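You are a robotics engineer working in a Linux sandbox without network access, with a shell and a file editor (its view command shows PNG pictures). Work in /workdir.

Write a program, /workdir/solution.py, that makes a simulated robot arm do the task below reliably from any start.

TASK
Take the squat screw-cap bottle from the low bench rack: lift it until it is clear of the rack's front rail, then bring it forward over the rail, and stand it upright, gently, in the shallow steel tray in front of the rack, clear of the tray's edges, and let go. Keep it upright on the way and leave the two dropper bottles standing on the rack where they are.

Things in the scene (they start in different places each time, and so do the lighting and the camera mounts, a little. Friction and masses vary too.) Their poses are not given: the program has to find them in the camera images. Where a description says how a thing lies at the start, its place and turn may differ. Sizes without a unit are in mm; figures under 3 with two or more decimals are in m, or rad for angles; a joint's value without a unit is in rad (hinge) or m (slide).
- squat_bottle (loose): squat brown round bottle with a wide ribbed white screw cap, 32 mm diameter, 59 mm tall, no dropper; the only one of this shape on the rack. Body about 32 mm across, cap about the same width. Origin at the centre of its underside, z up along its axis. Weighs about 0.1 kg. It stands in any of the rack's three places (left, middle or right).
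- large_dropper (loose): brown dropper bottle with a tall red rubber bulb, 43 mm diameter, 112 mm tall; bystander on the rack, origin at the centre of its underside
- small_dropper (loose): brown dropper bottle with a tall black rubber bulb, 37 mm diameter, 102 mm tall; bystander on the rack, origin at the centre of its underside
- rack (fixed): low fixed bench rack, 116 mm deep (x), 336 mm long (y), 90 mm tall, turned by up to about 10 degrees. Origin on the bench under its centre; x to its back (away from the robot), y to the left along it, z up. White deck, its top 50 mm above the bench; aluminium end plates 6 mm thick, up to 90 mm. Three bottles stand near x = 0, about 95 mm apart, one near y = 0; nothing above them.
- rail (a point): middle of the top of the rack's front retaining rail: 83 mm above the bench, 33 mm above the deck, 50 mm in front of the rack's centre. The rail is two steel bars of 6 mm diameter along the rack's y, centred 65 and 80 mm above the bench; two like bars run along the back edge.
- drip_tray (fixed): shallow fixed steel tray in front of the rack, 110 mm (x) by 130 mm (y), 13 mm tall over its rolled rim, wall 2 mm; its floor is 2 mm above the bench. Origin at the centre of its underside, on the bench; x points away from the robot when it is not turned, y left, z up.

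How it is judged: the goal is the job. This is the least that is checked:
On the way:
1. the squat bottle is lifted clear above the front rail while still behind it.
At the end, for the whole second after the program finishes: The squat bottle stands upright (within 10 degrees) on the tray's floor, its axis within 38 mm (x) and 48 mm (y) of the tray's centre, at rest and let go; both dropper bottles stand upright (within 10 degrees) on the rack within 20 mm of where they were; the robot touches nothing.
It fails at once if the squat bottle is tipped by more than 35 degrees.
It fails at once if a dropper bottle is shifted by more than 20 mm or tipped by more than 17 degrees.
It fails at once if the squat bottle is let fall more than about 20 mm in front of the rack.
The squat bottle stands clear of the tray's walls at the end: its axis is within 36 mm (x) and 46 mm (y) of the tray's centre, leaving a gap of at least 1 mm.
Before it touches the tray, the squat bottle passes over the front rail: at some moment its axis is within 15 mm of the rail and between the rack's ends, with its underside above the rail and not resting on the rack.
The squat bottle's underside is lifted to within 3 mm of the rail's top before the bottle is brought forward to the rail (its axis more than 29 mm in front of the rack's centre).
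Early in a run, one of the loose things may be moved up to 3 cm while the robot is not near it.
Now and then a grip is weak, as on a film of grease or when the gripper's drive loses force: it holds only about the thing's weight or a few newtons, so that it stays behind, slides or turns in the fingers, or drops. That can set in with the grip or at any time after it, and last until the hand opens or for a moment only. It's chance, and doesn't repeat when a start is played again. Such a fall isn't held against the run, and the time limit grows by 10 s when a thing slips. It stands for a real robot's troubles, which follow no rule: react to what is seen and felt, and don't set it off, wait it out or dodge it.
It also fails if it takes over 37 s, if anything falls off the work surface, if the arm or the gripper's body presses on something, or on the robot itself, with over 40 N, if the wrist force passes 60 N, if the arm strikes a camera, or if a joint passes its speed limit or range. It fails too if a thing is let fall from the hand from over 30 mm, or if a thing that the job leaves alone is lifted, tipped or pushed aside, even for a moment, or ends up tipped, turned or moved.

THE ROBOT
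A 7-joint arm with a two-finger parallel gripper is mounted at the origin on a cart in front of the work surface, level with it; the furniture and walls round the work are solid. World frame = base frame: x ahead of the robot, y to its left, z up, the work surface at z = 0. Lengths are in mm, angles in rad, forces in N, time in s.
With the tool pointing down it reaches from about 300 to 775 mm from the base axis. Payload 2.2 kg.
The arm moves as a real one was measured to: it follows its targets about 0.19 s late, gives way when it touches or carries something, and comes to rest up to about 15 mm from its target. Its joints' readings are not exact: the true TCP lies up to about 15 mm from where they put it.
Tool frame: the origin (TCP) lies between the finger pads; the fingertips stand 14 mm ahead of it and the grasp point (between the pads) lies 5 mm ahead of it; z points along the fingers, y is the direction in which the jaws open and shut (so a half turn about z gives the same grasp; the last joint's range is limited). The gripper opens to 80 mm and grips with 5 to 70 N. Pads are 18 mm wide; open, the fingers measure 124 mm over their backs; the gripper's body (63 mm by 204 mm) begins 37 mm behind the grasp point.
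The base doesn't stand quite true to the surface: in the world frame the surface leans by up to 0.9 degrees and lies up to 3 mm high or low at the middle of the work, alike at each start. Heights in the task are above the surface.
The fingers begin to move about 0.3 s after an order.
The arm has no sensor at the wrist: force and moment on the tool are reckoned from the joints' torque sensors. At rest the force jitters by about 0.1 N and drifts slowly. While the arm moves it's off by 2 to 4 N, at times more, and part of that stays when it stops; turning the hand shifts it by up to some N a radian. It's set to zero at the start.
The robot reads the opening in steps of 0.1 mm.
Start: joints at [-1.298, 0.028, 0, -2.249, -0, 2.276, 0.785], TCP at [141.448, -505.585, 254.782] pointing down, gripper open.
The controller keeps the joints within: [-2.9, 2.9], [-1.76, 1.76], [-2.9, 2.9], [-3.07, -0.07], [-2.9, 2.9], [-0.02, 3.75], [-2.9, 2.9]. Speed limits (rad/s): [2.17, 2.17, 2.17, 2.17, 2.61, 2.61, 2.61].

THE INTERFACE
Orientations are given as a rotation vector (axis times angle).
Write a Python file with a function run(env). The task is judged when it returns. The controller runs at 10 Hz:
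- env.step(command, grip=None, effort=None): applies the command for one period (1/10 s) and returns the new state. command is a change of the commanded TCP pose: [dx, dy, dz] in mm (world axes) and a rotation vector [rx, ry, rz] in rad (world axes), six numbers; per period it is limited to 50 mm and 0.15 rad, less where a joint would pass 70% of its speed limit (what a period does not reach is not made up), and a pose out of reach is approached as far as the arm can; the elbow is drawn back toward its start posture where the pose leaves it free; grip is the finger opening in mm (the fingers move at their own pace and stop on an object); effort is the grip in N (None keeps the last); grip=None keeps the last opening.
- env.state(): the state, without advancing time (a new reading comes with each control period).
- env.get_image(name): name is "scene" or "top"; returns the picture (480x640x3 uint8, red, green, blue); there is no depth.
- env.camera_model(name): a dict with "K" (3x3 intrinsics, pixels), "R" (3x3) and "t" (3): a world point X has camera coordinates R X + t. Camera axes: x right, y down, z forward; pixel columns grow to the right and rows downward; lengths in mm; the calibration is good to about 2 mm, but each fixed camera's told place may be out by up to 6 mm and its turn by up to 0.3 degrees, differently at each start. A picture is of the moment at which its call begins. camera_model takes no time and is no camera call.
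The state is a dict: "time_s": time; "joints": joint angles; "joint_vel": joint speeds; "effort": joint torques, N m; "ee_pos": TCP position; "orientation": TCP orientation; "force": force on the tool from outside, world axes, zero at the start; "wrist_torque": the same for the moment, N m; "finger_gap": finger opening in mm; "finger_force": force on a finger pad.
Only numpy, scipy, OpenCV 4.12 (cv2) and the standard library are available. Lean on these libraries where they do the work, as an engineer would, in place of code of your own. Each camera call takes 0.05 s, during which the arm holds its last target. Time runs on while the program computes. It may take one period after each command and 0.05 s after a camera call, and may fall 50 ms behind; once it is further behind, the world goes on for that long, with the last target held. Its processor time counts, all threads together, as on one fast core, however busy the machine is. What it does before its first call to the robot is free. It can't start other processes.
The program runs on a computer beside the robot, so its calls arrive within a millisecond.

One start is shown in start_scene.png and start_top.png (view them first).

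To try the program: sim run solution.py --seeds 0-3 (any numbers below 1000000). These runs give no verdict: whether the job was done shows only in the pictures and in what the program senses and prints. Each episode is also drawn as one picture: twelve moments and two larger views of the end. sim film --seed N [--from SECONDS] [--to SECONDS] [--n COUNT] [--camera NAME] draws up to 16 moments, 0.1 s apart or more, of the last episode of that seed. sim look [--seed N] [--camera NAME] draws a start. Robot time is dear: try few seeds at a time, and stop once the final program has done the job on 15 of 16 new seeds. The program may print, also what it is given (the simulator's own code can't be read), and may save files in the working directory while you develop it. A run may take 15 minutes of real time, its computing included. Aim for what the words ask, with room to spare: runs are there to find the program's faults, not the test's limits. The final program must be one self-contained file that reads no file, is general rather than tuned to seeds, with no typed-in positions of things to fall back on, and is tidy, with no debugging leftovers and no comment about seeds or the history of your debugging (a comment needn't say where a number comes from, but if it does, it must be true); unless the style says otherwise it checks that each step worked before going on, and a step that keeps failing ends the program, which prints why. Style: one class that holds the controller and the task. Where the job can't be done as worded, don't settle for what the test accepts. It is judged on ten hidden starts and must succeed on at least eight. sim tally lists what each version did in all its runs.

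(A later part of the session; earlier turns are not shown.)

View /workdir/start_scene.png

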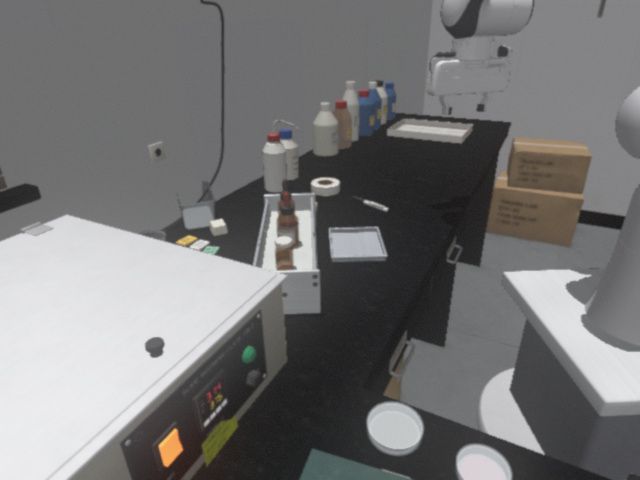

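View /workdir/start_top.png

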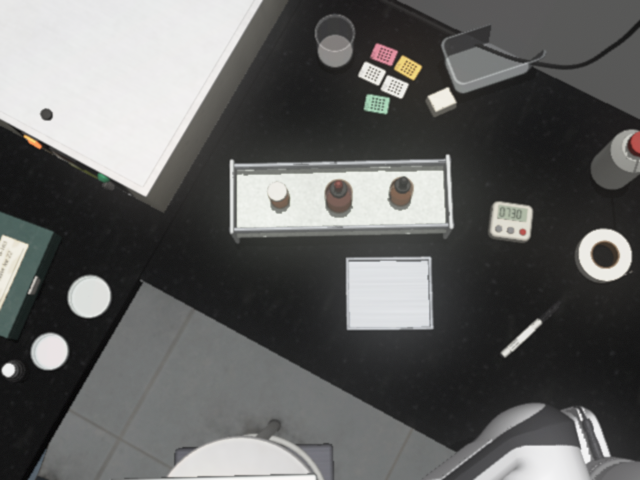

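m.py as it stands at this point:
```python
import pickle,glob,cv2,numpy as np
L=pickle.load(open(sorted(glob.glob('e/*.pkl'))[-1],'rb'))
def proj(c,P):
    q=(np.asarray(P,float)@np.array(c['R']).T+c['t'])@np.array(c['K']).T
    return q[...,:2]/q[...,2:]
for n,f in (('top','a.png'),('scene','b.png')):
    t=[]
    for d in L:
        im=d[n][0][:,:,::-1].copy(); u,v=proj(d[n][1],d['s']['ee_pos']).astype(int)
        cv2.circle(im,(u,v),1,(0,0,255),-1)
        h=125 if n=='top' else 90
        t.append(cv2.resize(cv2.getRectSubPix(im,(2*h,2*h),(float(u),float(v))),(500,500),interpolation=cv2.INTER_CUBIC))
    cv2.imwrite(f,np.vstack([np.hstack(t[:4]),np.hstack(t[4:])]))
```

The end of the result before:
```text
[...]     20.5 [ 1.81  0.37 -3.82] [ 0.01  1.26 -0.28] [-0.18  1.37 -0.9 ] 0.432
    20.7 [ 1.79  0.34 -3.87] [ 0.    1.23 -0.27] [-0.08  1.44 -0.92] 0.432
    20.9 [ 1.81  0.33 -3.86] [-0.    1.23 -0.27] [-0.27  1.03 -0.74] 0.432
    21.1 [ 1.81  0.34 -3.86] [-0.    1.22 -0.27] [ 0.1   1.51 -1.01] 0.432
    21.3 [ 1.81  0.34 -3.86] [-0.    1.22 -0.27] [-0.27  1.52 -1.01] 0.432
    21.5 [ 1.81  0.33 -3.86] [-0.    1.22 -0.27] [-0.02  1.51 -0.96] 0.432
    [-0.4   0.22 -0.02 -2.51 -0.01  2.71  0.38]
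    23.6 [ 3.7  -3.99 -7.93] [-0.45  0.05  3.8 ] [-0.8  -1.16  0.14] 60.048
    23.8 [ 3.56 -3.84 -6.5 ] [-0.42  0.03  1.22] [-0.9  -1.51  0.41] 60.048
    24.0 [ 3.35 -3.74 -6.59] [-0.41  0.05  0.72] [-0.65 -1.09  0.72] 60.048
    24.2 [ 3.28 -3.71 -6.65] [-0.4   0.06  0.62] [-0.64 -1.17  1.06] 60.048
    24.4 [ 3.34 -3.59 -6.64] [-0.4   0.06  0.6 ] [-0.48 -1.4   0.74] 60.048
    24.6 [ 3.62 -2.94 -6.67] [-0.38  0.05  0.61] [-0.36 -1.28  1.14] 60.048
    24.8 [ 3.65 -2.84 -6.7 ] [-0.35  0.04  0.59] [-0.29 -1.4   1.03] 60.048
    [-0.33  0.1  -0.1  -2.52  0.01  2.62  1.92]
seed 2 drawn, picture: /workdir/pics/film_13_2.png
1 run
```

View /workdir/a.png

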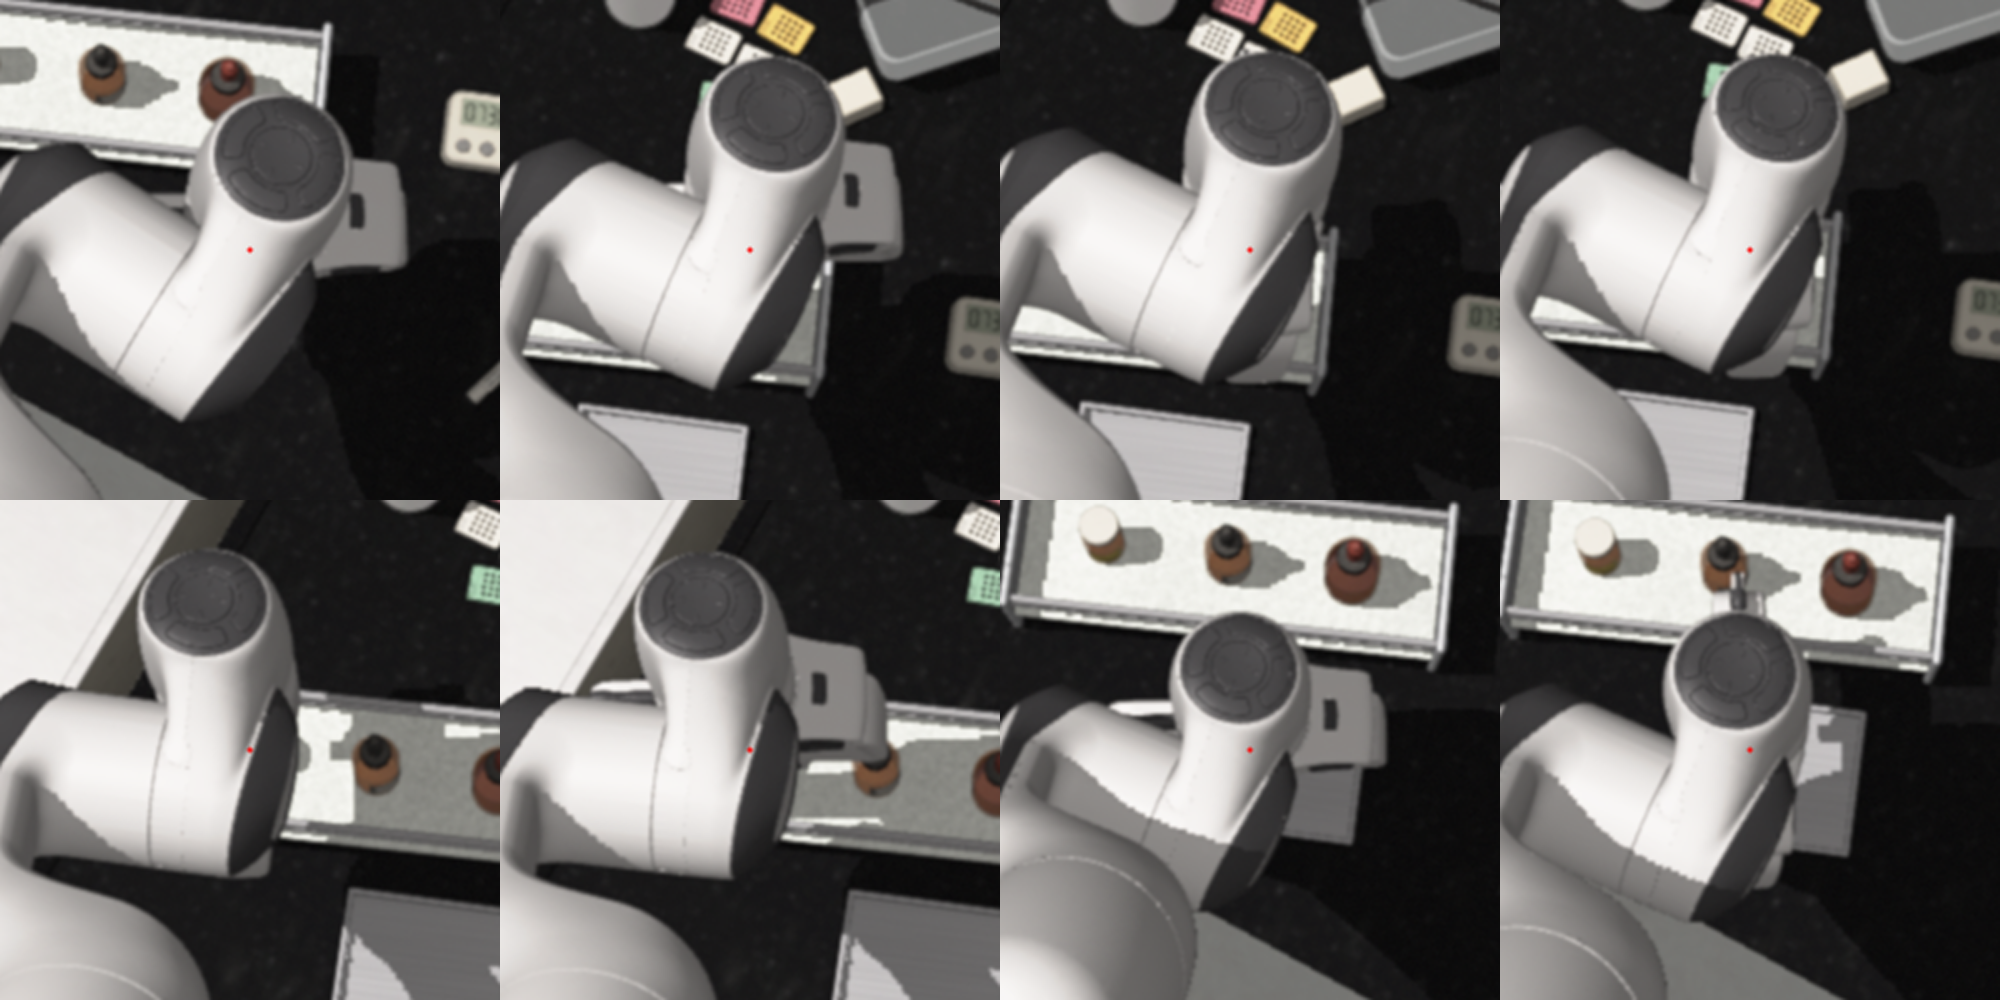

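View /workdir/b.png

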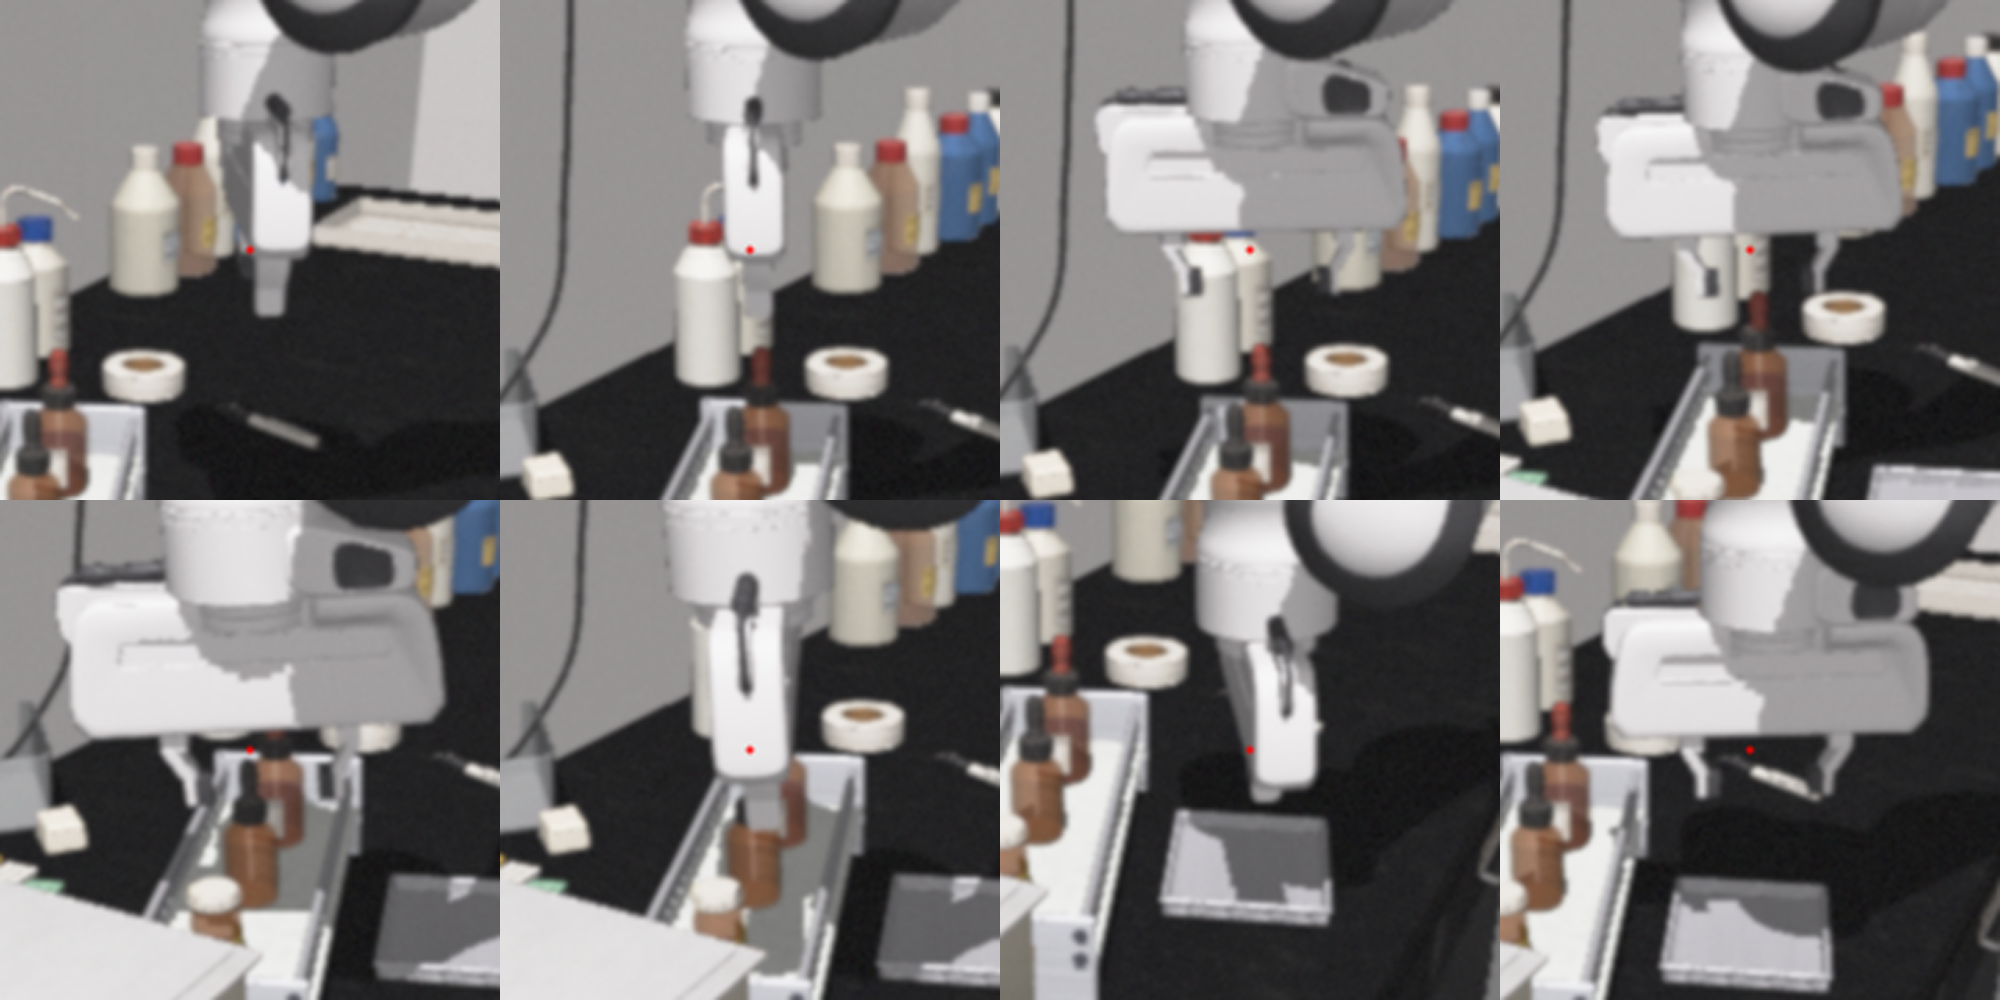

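```bash
cd /workdir; rm e/*; cat > ex.py <<'E'
import numpy as np, pickle, time, cv2
from scipy.spatial.transform import Rotation as Ro
np.set_printoptions(precision=2,suppress=True,linewidth=200)
def down(yaw,pitch=0): return Ro.from_euler('y',-pitch)*Ro.from_euler('z',yaw)*Ro.from_euler('x',np.pi)
def run(env):
    s=env.state(); cp=np.array(s['ee_pos']); cr=Ro.from_rotvec(s['orientation']); L=[]
    def snap():
        d={k:(env.get_image(k),env.camera_model(k)) for k in ('top','scene')}; d['s']=env.state(); L.append(d)
    def go(p,R,T,grip=None,hold=7):
        nonlocal cp,cr
        p0=cp.copy(); r0=cr; dr=(R*r0.inv()).as_rotvec(); n=int(T*10); G=[]
        for i in range(1,n+hold+1):
            u=min(1,i/n); u=u*u*(3-2*u)
            q=p0+u*(np.array(p)-p0); r=Ro.from_rotvec(dr*u)*r0
            s=env.step(np.r_[q-cp,(r*cr.inv()).as_rotvec()],grip=grip); cp=q; cr=r; G.append(s['finger_gap'])
        snap(); print(s['time_s'],s['joints'],np.array(G[:12]))
    snap()
    go([400,-220,130],down(-np.pi/2),2.5,grip=70)
    go([400,-220,130],down(-np.pi/2),.3,grip=0,hold=10)
    go([420,-220,130],down(0),2,grip=0)
    go([420,-220,130],down(0,.9),2,grip=0)
    go([420,-220,230],down(0,.9),1,grip=0,hold=1)
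    go([560,-220,230],down(0,.9),1.2,grip=0)
    go([560,-220,230],down(0,.9),.3,grip=70,hold=10)
    go([560,-220,230],down(-np.pi/2),2.5,grip=70)
    pickle.dump(L,open('/workdir/e/%d.pkl'%(time.time()*1000),'wb'))
E
sim run ex.py --seeds 20-23; cat > m.py <<'E'
import pickle,glob,cv2,numpy as np
from scipy.spatial.transform import Rotation as Ro
def proj(c,P):
    q=(np.asarray(P,float)@np.array(c['R']).T+c['t'])@np.array(c['K']).T
    return q[...,:2]/q[...,2:]
for n,f in (('top','a.png'),('scene','b.png')):
  rows=[]
  for fn in sorted(glob.glob('e/*.pkl')):
    L=pickle.load(open(fn,'rb'))
    t=[]
    for d in [L[i] for i in ((1,3,4,6,7) if n=='top' else (1,2,3,4,8))]:
        im=d[n][0][:,:,::-1].copy(); u,v=proj(d[n][1],d['s']['ee_pos']+Ro.from_rotvec(d['s']['orientation']).apply([0,0,14]))
        h=100 if n=='top' else 66
        w=cv2.resize(cv2.getRectSubPix(im,(2*h,2*h),(float(u),float(v))),(400,400),interpolation=cv2.INTER_CUBIC)
        cv2.circle(w,(200,200),2,(0,0,255),-1); t.append(w)
    rows.append(np.hstack(t))
  cv2.imwrite(f,np.vstack(rows))
E
python3 m.py
```

View /workdir/a.png

View /workdir/b.png

```text
seed 20: ran (19.6 s)
  peaks (forces smoothed over 0.04 s; joint_speed as a share of its limit): {'wrist_N': 0.72, 'joint_speed': 0.71}
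  printed:
    3.3 [-0.74  0.1   0.23 -2.56 -0.05  2.64  1.88] [80.5  80.5  80.5  74.3  70.56 70.13 69.98 69.98 69.98 69.98 69.98 69.98]
    4.7 [-0.66  0.1   0.15 -2.56 -0.05  2.64  1.88] [69.98 69.98 69.98 63.79 54.29 44.35 34.42 24.34 14.4   4.32  0.58  0.43]
    7.5 [-0.64  0.14  0.15 -2.5  -0.05  2.64  0.35] [0.43 0.43 0.43 0.43 0.43 0.43 0.43 0.43 0.43 0.43 0.43 0.43]
    10.3 [-0.87  0.18  0.39 -2.51  2.09  2.83 -1.76] [0.43 0.43 0.43 0.43 0.43 0.43 0.43 0.43 0.43 0.43 0.43 0.43]
    11.5 [-0.71 -0.1   0.27 -2.59  1.68  2.82 -1.23] [0.43 0.43 0.43 0.43 0.43 0.43 0.43 0.43 0.43 0.43 0.43]
    13.5 [-0.51  0.18  0.2  -2.25  1.5   2.93 -0.99] [0.43 0.43 0.43 0.43 0.43 0.43 0.43 0.43 0.43 0.43 0.43 0.43]
    14.9 [-0.48  0.18  0.17 -2.25  1.5   2.93 -0.98] [ 0.43  0.43  0.43  6.62 16.13 26.06 36.14 46.08 56.16 66.1  69.55 69.98]
    18.2 [-0.2   0.28 -0.22 -1.98  0.25  2.24  1.69] [69.98 69.98 69.98 69.98 69.98 69.98 69.98 69.98 69.98 69.98 69.98 69.98]
seed 21: ran (19.6 s)
  peaks (forces smoothed over 0.04 s; joint_speed as a share of its limit): {'wrist_N': 0.72, 'joint_speed': 0.71}
  printed:
    3.3 [-0.74  0.1   0.23 -2.56 -0.05  2.64  1.88] [80.5  80.5  80.5  74.3  70.56 70.13 69.98 69.98 69.98 69.98 69.98 69.98]
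    4.7 [-0.66  0.1   0.15 -2.56 -0.05  2.64  1.88] [69.98 69.98 69.98 63.79 54.29 44.35 34.42 24.34 14.4   4.32  0.58  0.43]
    7.5 [-0.64  0.14  0.15 -2.5  -0.05  2.64  0.35] [0.43 0.43 0.43 0.43 0.43 0.43 0.43 0.43 0.43 0.43 0.43 0.43]
    10.3 [-0.87  0.18  0.39 -2.51  2.09  2.83 -1.76] [0.43 0.43 0.43 0.43 0.43 0.43 0.43 0.43 0.43 0.43 0.43 0.43]
    11.5 [-0.71 -0.1   0.27 -2.59  1.68  2.82 -1.23] [0.43 0.43 0.43 0.43 0.43 0.43 0.43 0.43 0.43 0.43 0.43]
    13.5 [-0.51  0.18  0.2  -2.25  1.5   2.93 -0.99] [0.43 0.43 0.43 0.43 0.43 0.43 0.43 0.43 0.43 0.43 0.43 0.43]
    14.9 [-0.48  0.18  0.17 -2.25  1.5   2.93 -0.98] [ 0.43  0.43  0.43  6.62 16.13 26.06 36.14 46.08 56.16 66.1  69.55 69.98]
    18.2 [-0.2   0.28 -0.22 -1.98  0.25  2.24  1.69] [69.98 69.98 69.98 69.98 69.98 69.98 69.98 69.98 69.98 69.98 69.98 69.98]
seed 22: ran (19.6 s)
  peaks (forces smoothed over 0.04 s; joint_speed as a share of its limit): {'wrist_N': 0.72, 'joint_speed': 0.71}
  printed:
    3.3 [-0.74  0.1   0.23 -2.56 -0.05  2.64  1.88] [80.5  80.5  80.5  74.3  70.56 70.13 69.98 69.98 69.98 69.98 69.98 69.98]
    4.7 [-0.66  0.1   0.15 -2.56 -0.05  2.64  1.88] [69.98 69.98 69.98 63.79 54.29 44.35 34.42 24.34 14.4   4.32  0.58  0.43]
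    7.5 [-0.64  0.14  0.15 -2.5  -0.05  2.64  0.35] [0.43 0.43 0.43 0.43 0.43 0.43 0.43 0.43 0.43 0.43 0.43 0.43]
    10.3 [-0.87  0.18  0.39 -2.51  2.09  2.83 -1.76] [0.43 0.43 0.43 0.43 0.43 0.43 0.43 0.43 0.43 0.43 0.43 0.43]
    11.5 [-0.71 -0.1   0.27 -2.59  1.68  2.82 -1.23] [0.43 0.43 0.43 0.43 0.43 0.43 0.43 0.43 0.43 0.43 0.43]
    13.5 [-0.51  0.18  0.2  -2.25  1.5   2.93 -0.99] [0.43 0.43 0.43 0.43 0.43 0.43 0.43 0.43 0.43 0.43 0.43 0.43]
    14.9 [-0.48  0.18  0.17 -2.25  1.5   2.93 -0.98] [ 0.43  0.43  0.43  6.62 16.13 26.06 36.14 46.08 56.16 66.1  69.55 69.98]
    18.2 [-0.2   0.28 -0.22 -1.98  0.25  2.24  1.69] [69.98 69.98 69.98 69.98 69.98 69.98 69.98 69.98 69.98 69.98 69.98 69.98]
seed 23: ran (19.6 s)
  peaks (forces smoothed over 0.04 s; joint_speed as a share of its limit): {'wrist_N': 0.73, 'joint_speed': 0.71}
  printed:
    3.3 [-0.74  0.1   0.23 -2.56 -0.05  2.64  1.88] [80.5  80.5  80.5  74.3  70.56 70.13 69.98 69.98 69.98 69.98 69.98 69.98]
    4.7 [-0.66  0.1   0.15 -2.56 -0.05  2.64  1.88] [69.98 69.98 69.98 63.79 54.29 44.35 34.42 24.34 14.4   4.32  0.58  0.43]
    7.5 [-0.64  0.14  0.15 -2.5  -0.05  2.64  0.35] [0.43 0.43 0.43 0.43 0.43 0.43 0.43 0.43 0.43 0.43 0.43 0.43]
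    10.3 [-0.87  0.18  0.39 -2.51  2.09  2.83 -1.76] [0.43 0.43 0.43 0.43 0.43 0.43 0.43 0.43 0.43 0.43 0.43 0.43]
    11.5 [-0.71 -0.1   0.27 -2.59  1.68  2.82 -1.23] [0.43 0.43 0.43 0.43 0.43 0.43 0.43 0.43 0.43 0.43 0.43]
    13.5 [-0.51  0.18  0.2  -2.25  1.5   2.93 -0.99] [0.43 0.43 0.43 0.43 0.43 0.43 0.43 0.43 0.43 0.43 0.43 0.43]
    14.9 [-0.48  0.18  0.17 -2.25  1.5   2.93 -0.98] [ 0.43  0.43  0.43  6.62 16.13 26.06 36.14 46.08 56.16 66.1  69.55 69.98]
    18.2 [-0.2   0.28 -0.22 -1.98  0.25  2.24  1.69] [69.98 69.98 69.98 69.98 69.98 69.98 69.98 69.98 69.98 69.98 69.98 69.98]
seed 20 drawn, picture: /workdir/pics/film_17_20.png
seed 21 drawn, picture: /workdir/pics/film_17_21.png
seed 22 drawn, picture: /workdir/pics/film_17_22.png
seed 23 drawn, picture: /workdir/pics/film_17_23.png
4 run
```

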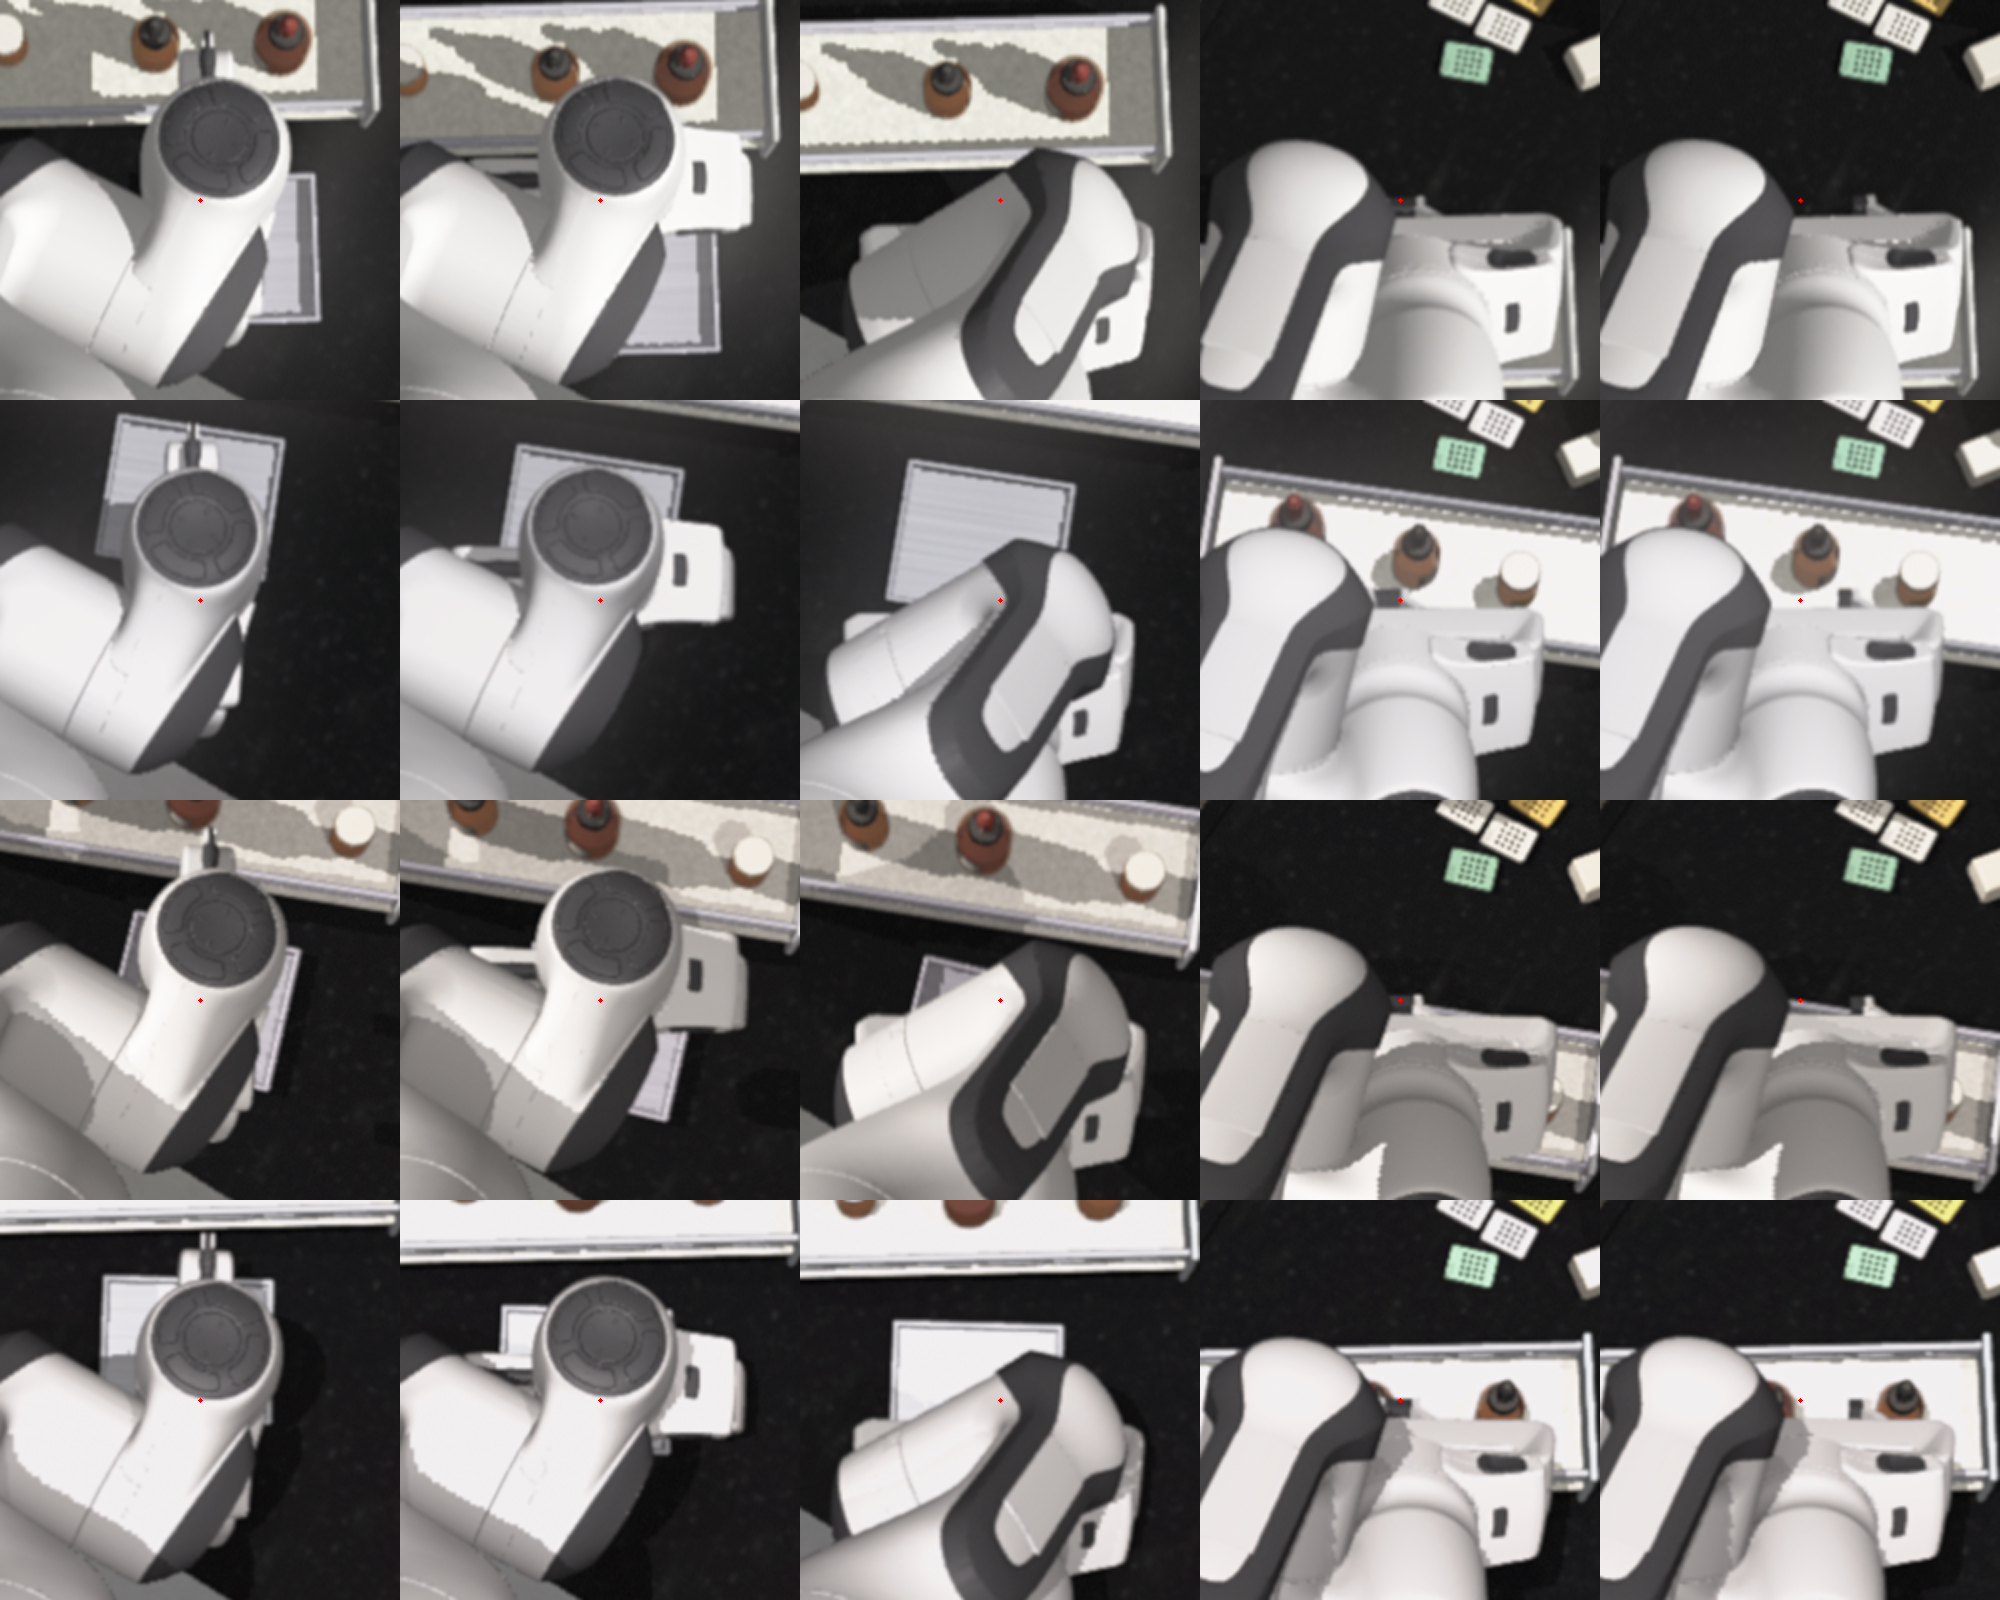

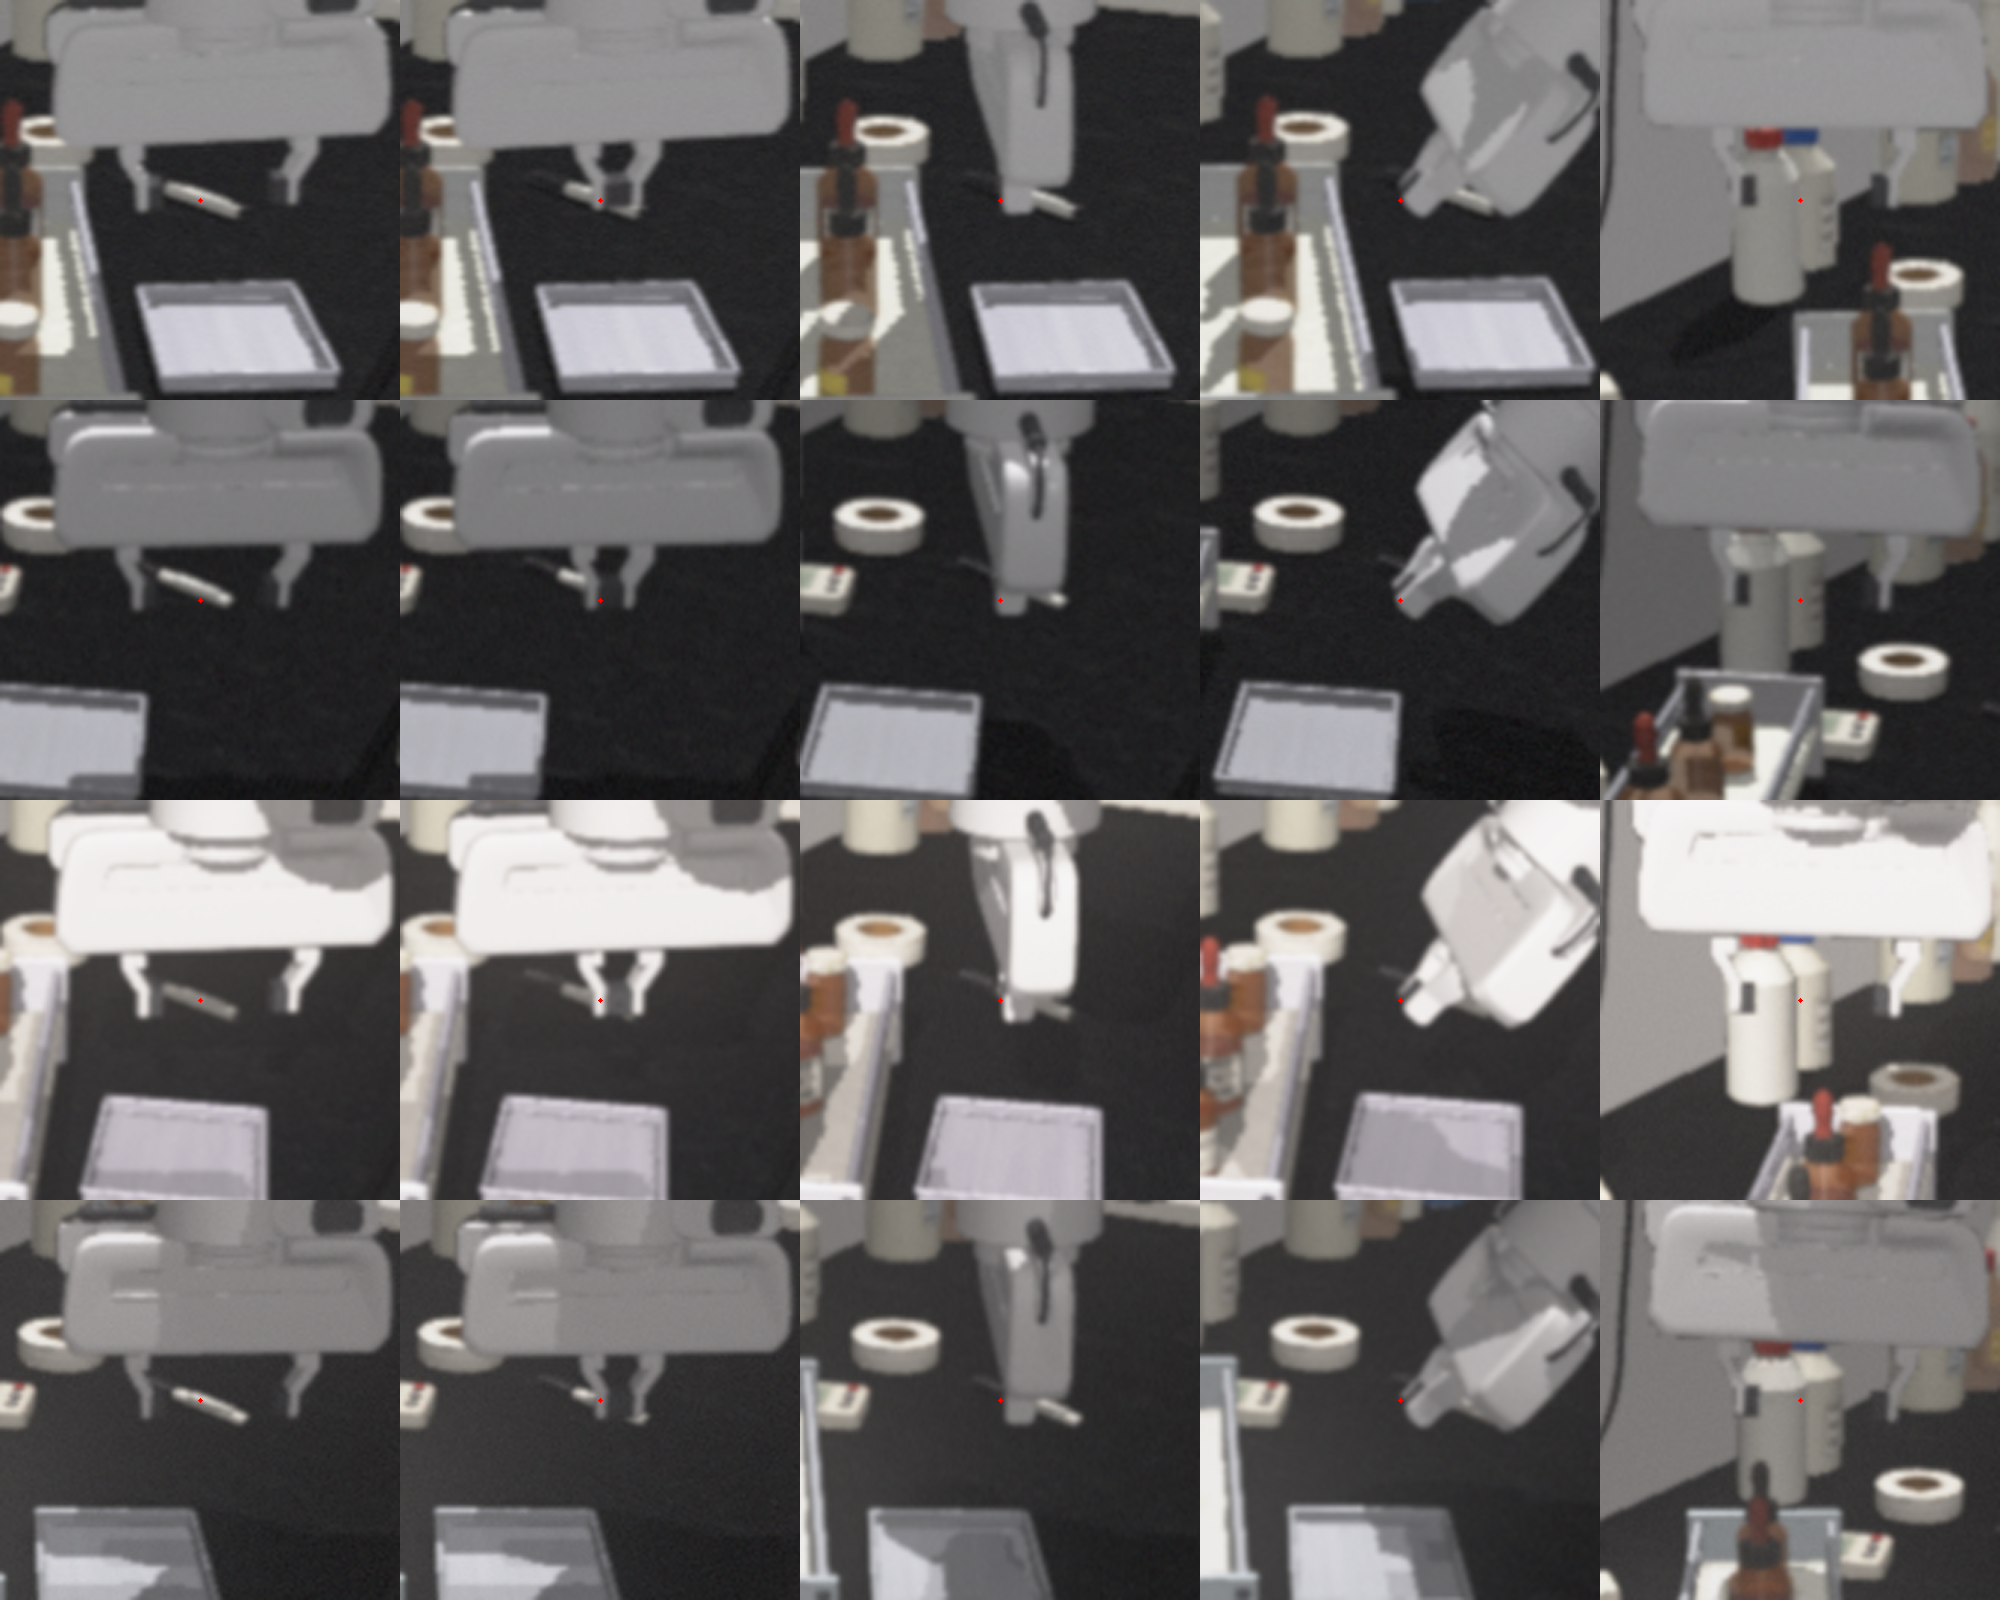

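```bash
cd /workdir; cat > m.py <<'E'
import pickle,glob,cv2,numpy as np
from scipy.spatial.transform import Rotation as Ro
def proj(c,P):
    q=(np.asarray(P,float)@np.array(c['R']).T+c['t'])@np.array(c['K']).T
    return q[...,:2]/q[...,2:]
rows=[];T=[]
for fn in sorted(glob.glob('e/*.pkl')):
    L=pickle.load(open(fn,'rb')); d=L[1]; im,c=d['scene']; R=Ro.from_rotvec(d['s']['orientation'])
    y,z=np.meshgrid(np.arange(-80,80,1/6),np.arange(-45,35,1/6))
    P=R.apply(np.c_[np.full(y.size,-9),y.ravel(),z.ravel()])+d['s']['ee_pos']
    uv=proj(c,P).reshape(*y.shape,2).astype(np.float32)
    w=cv2.remap(im[:,:,::-1].copy(),uv,None,cv2.INTER_CUBIC)
    w[::60,::3]=(0,255,0); w[::3,::60]=(0,255,0)
    rows.append(w)
    T.append(np.hstack([L[i]['top'][0][110:290,200:480,::-1] for i in (0,1,3,4)]))
cv2.imwrite('a.png',np.vstack([np.hstack(rows[:2]),np.hstack(rows[2:])]))
cv2.imwrite('b.png',cv2.resize(np.vstack(T),None,fx=1.6,fy=1.6))
# oven corner: ray from top cam
cv2.imwrite('c.png',np.hstack([L[0]['top'][0],L[0]['scene'][0]])[:,:,::-1])
pickle.dump((L[0]['top'][1],L[0]['scene'][1]),open('cams.pkl','wb'))
E
python3 m.py
```

View /workdir/a.png

View /workdir/b.png

View /workdir/c.png

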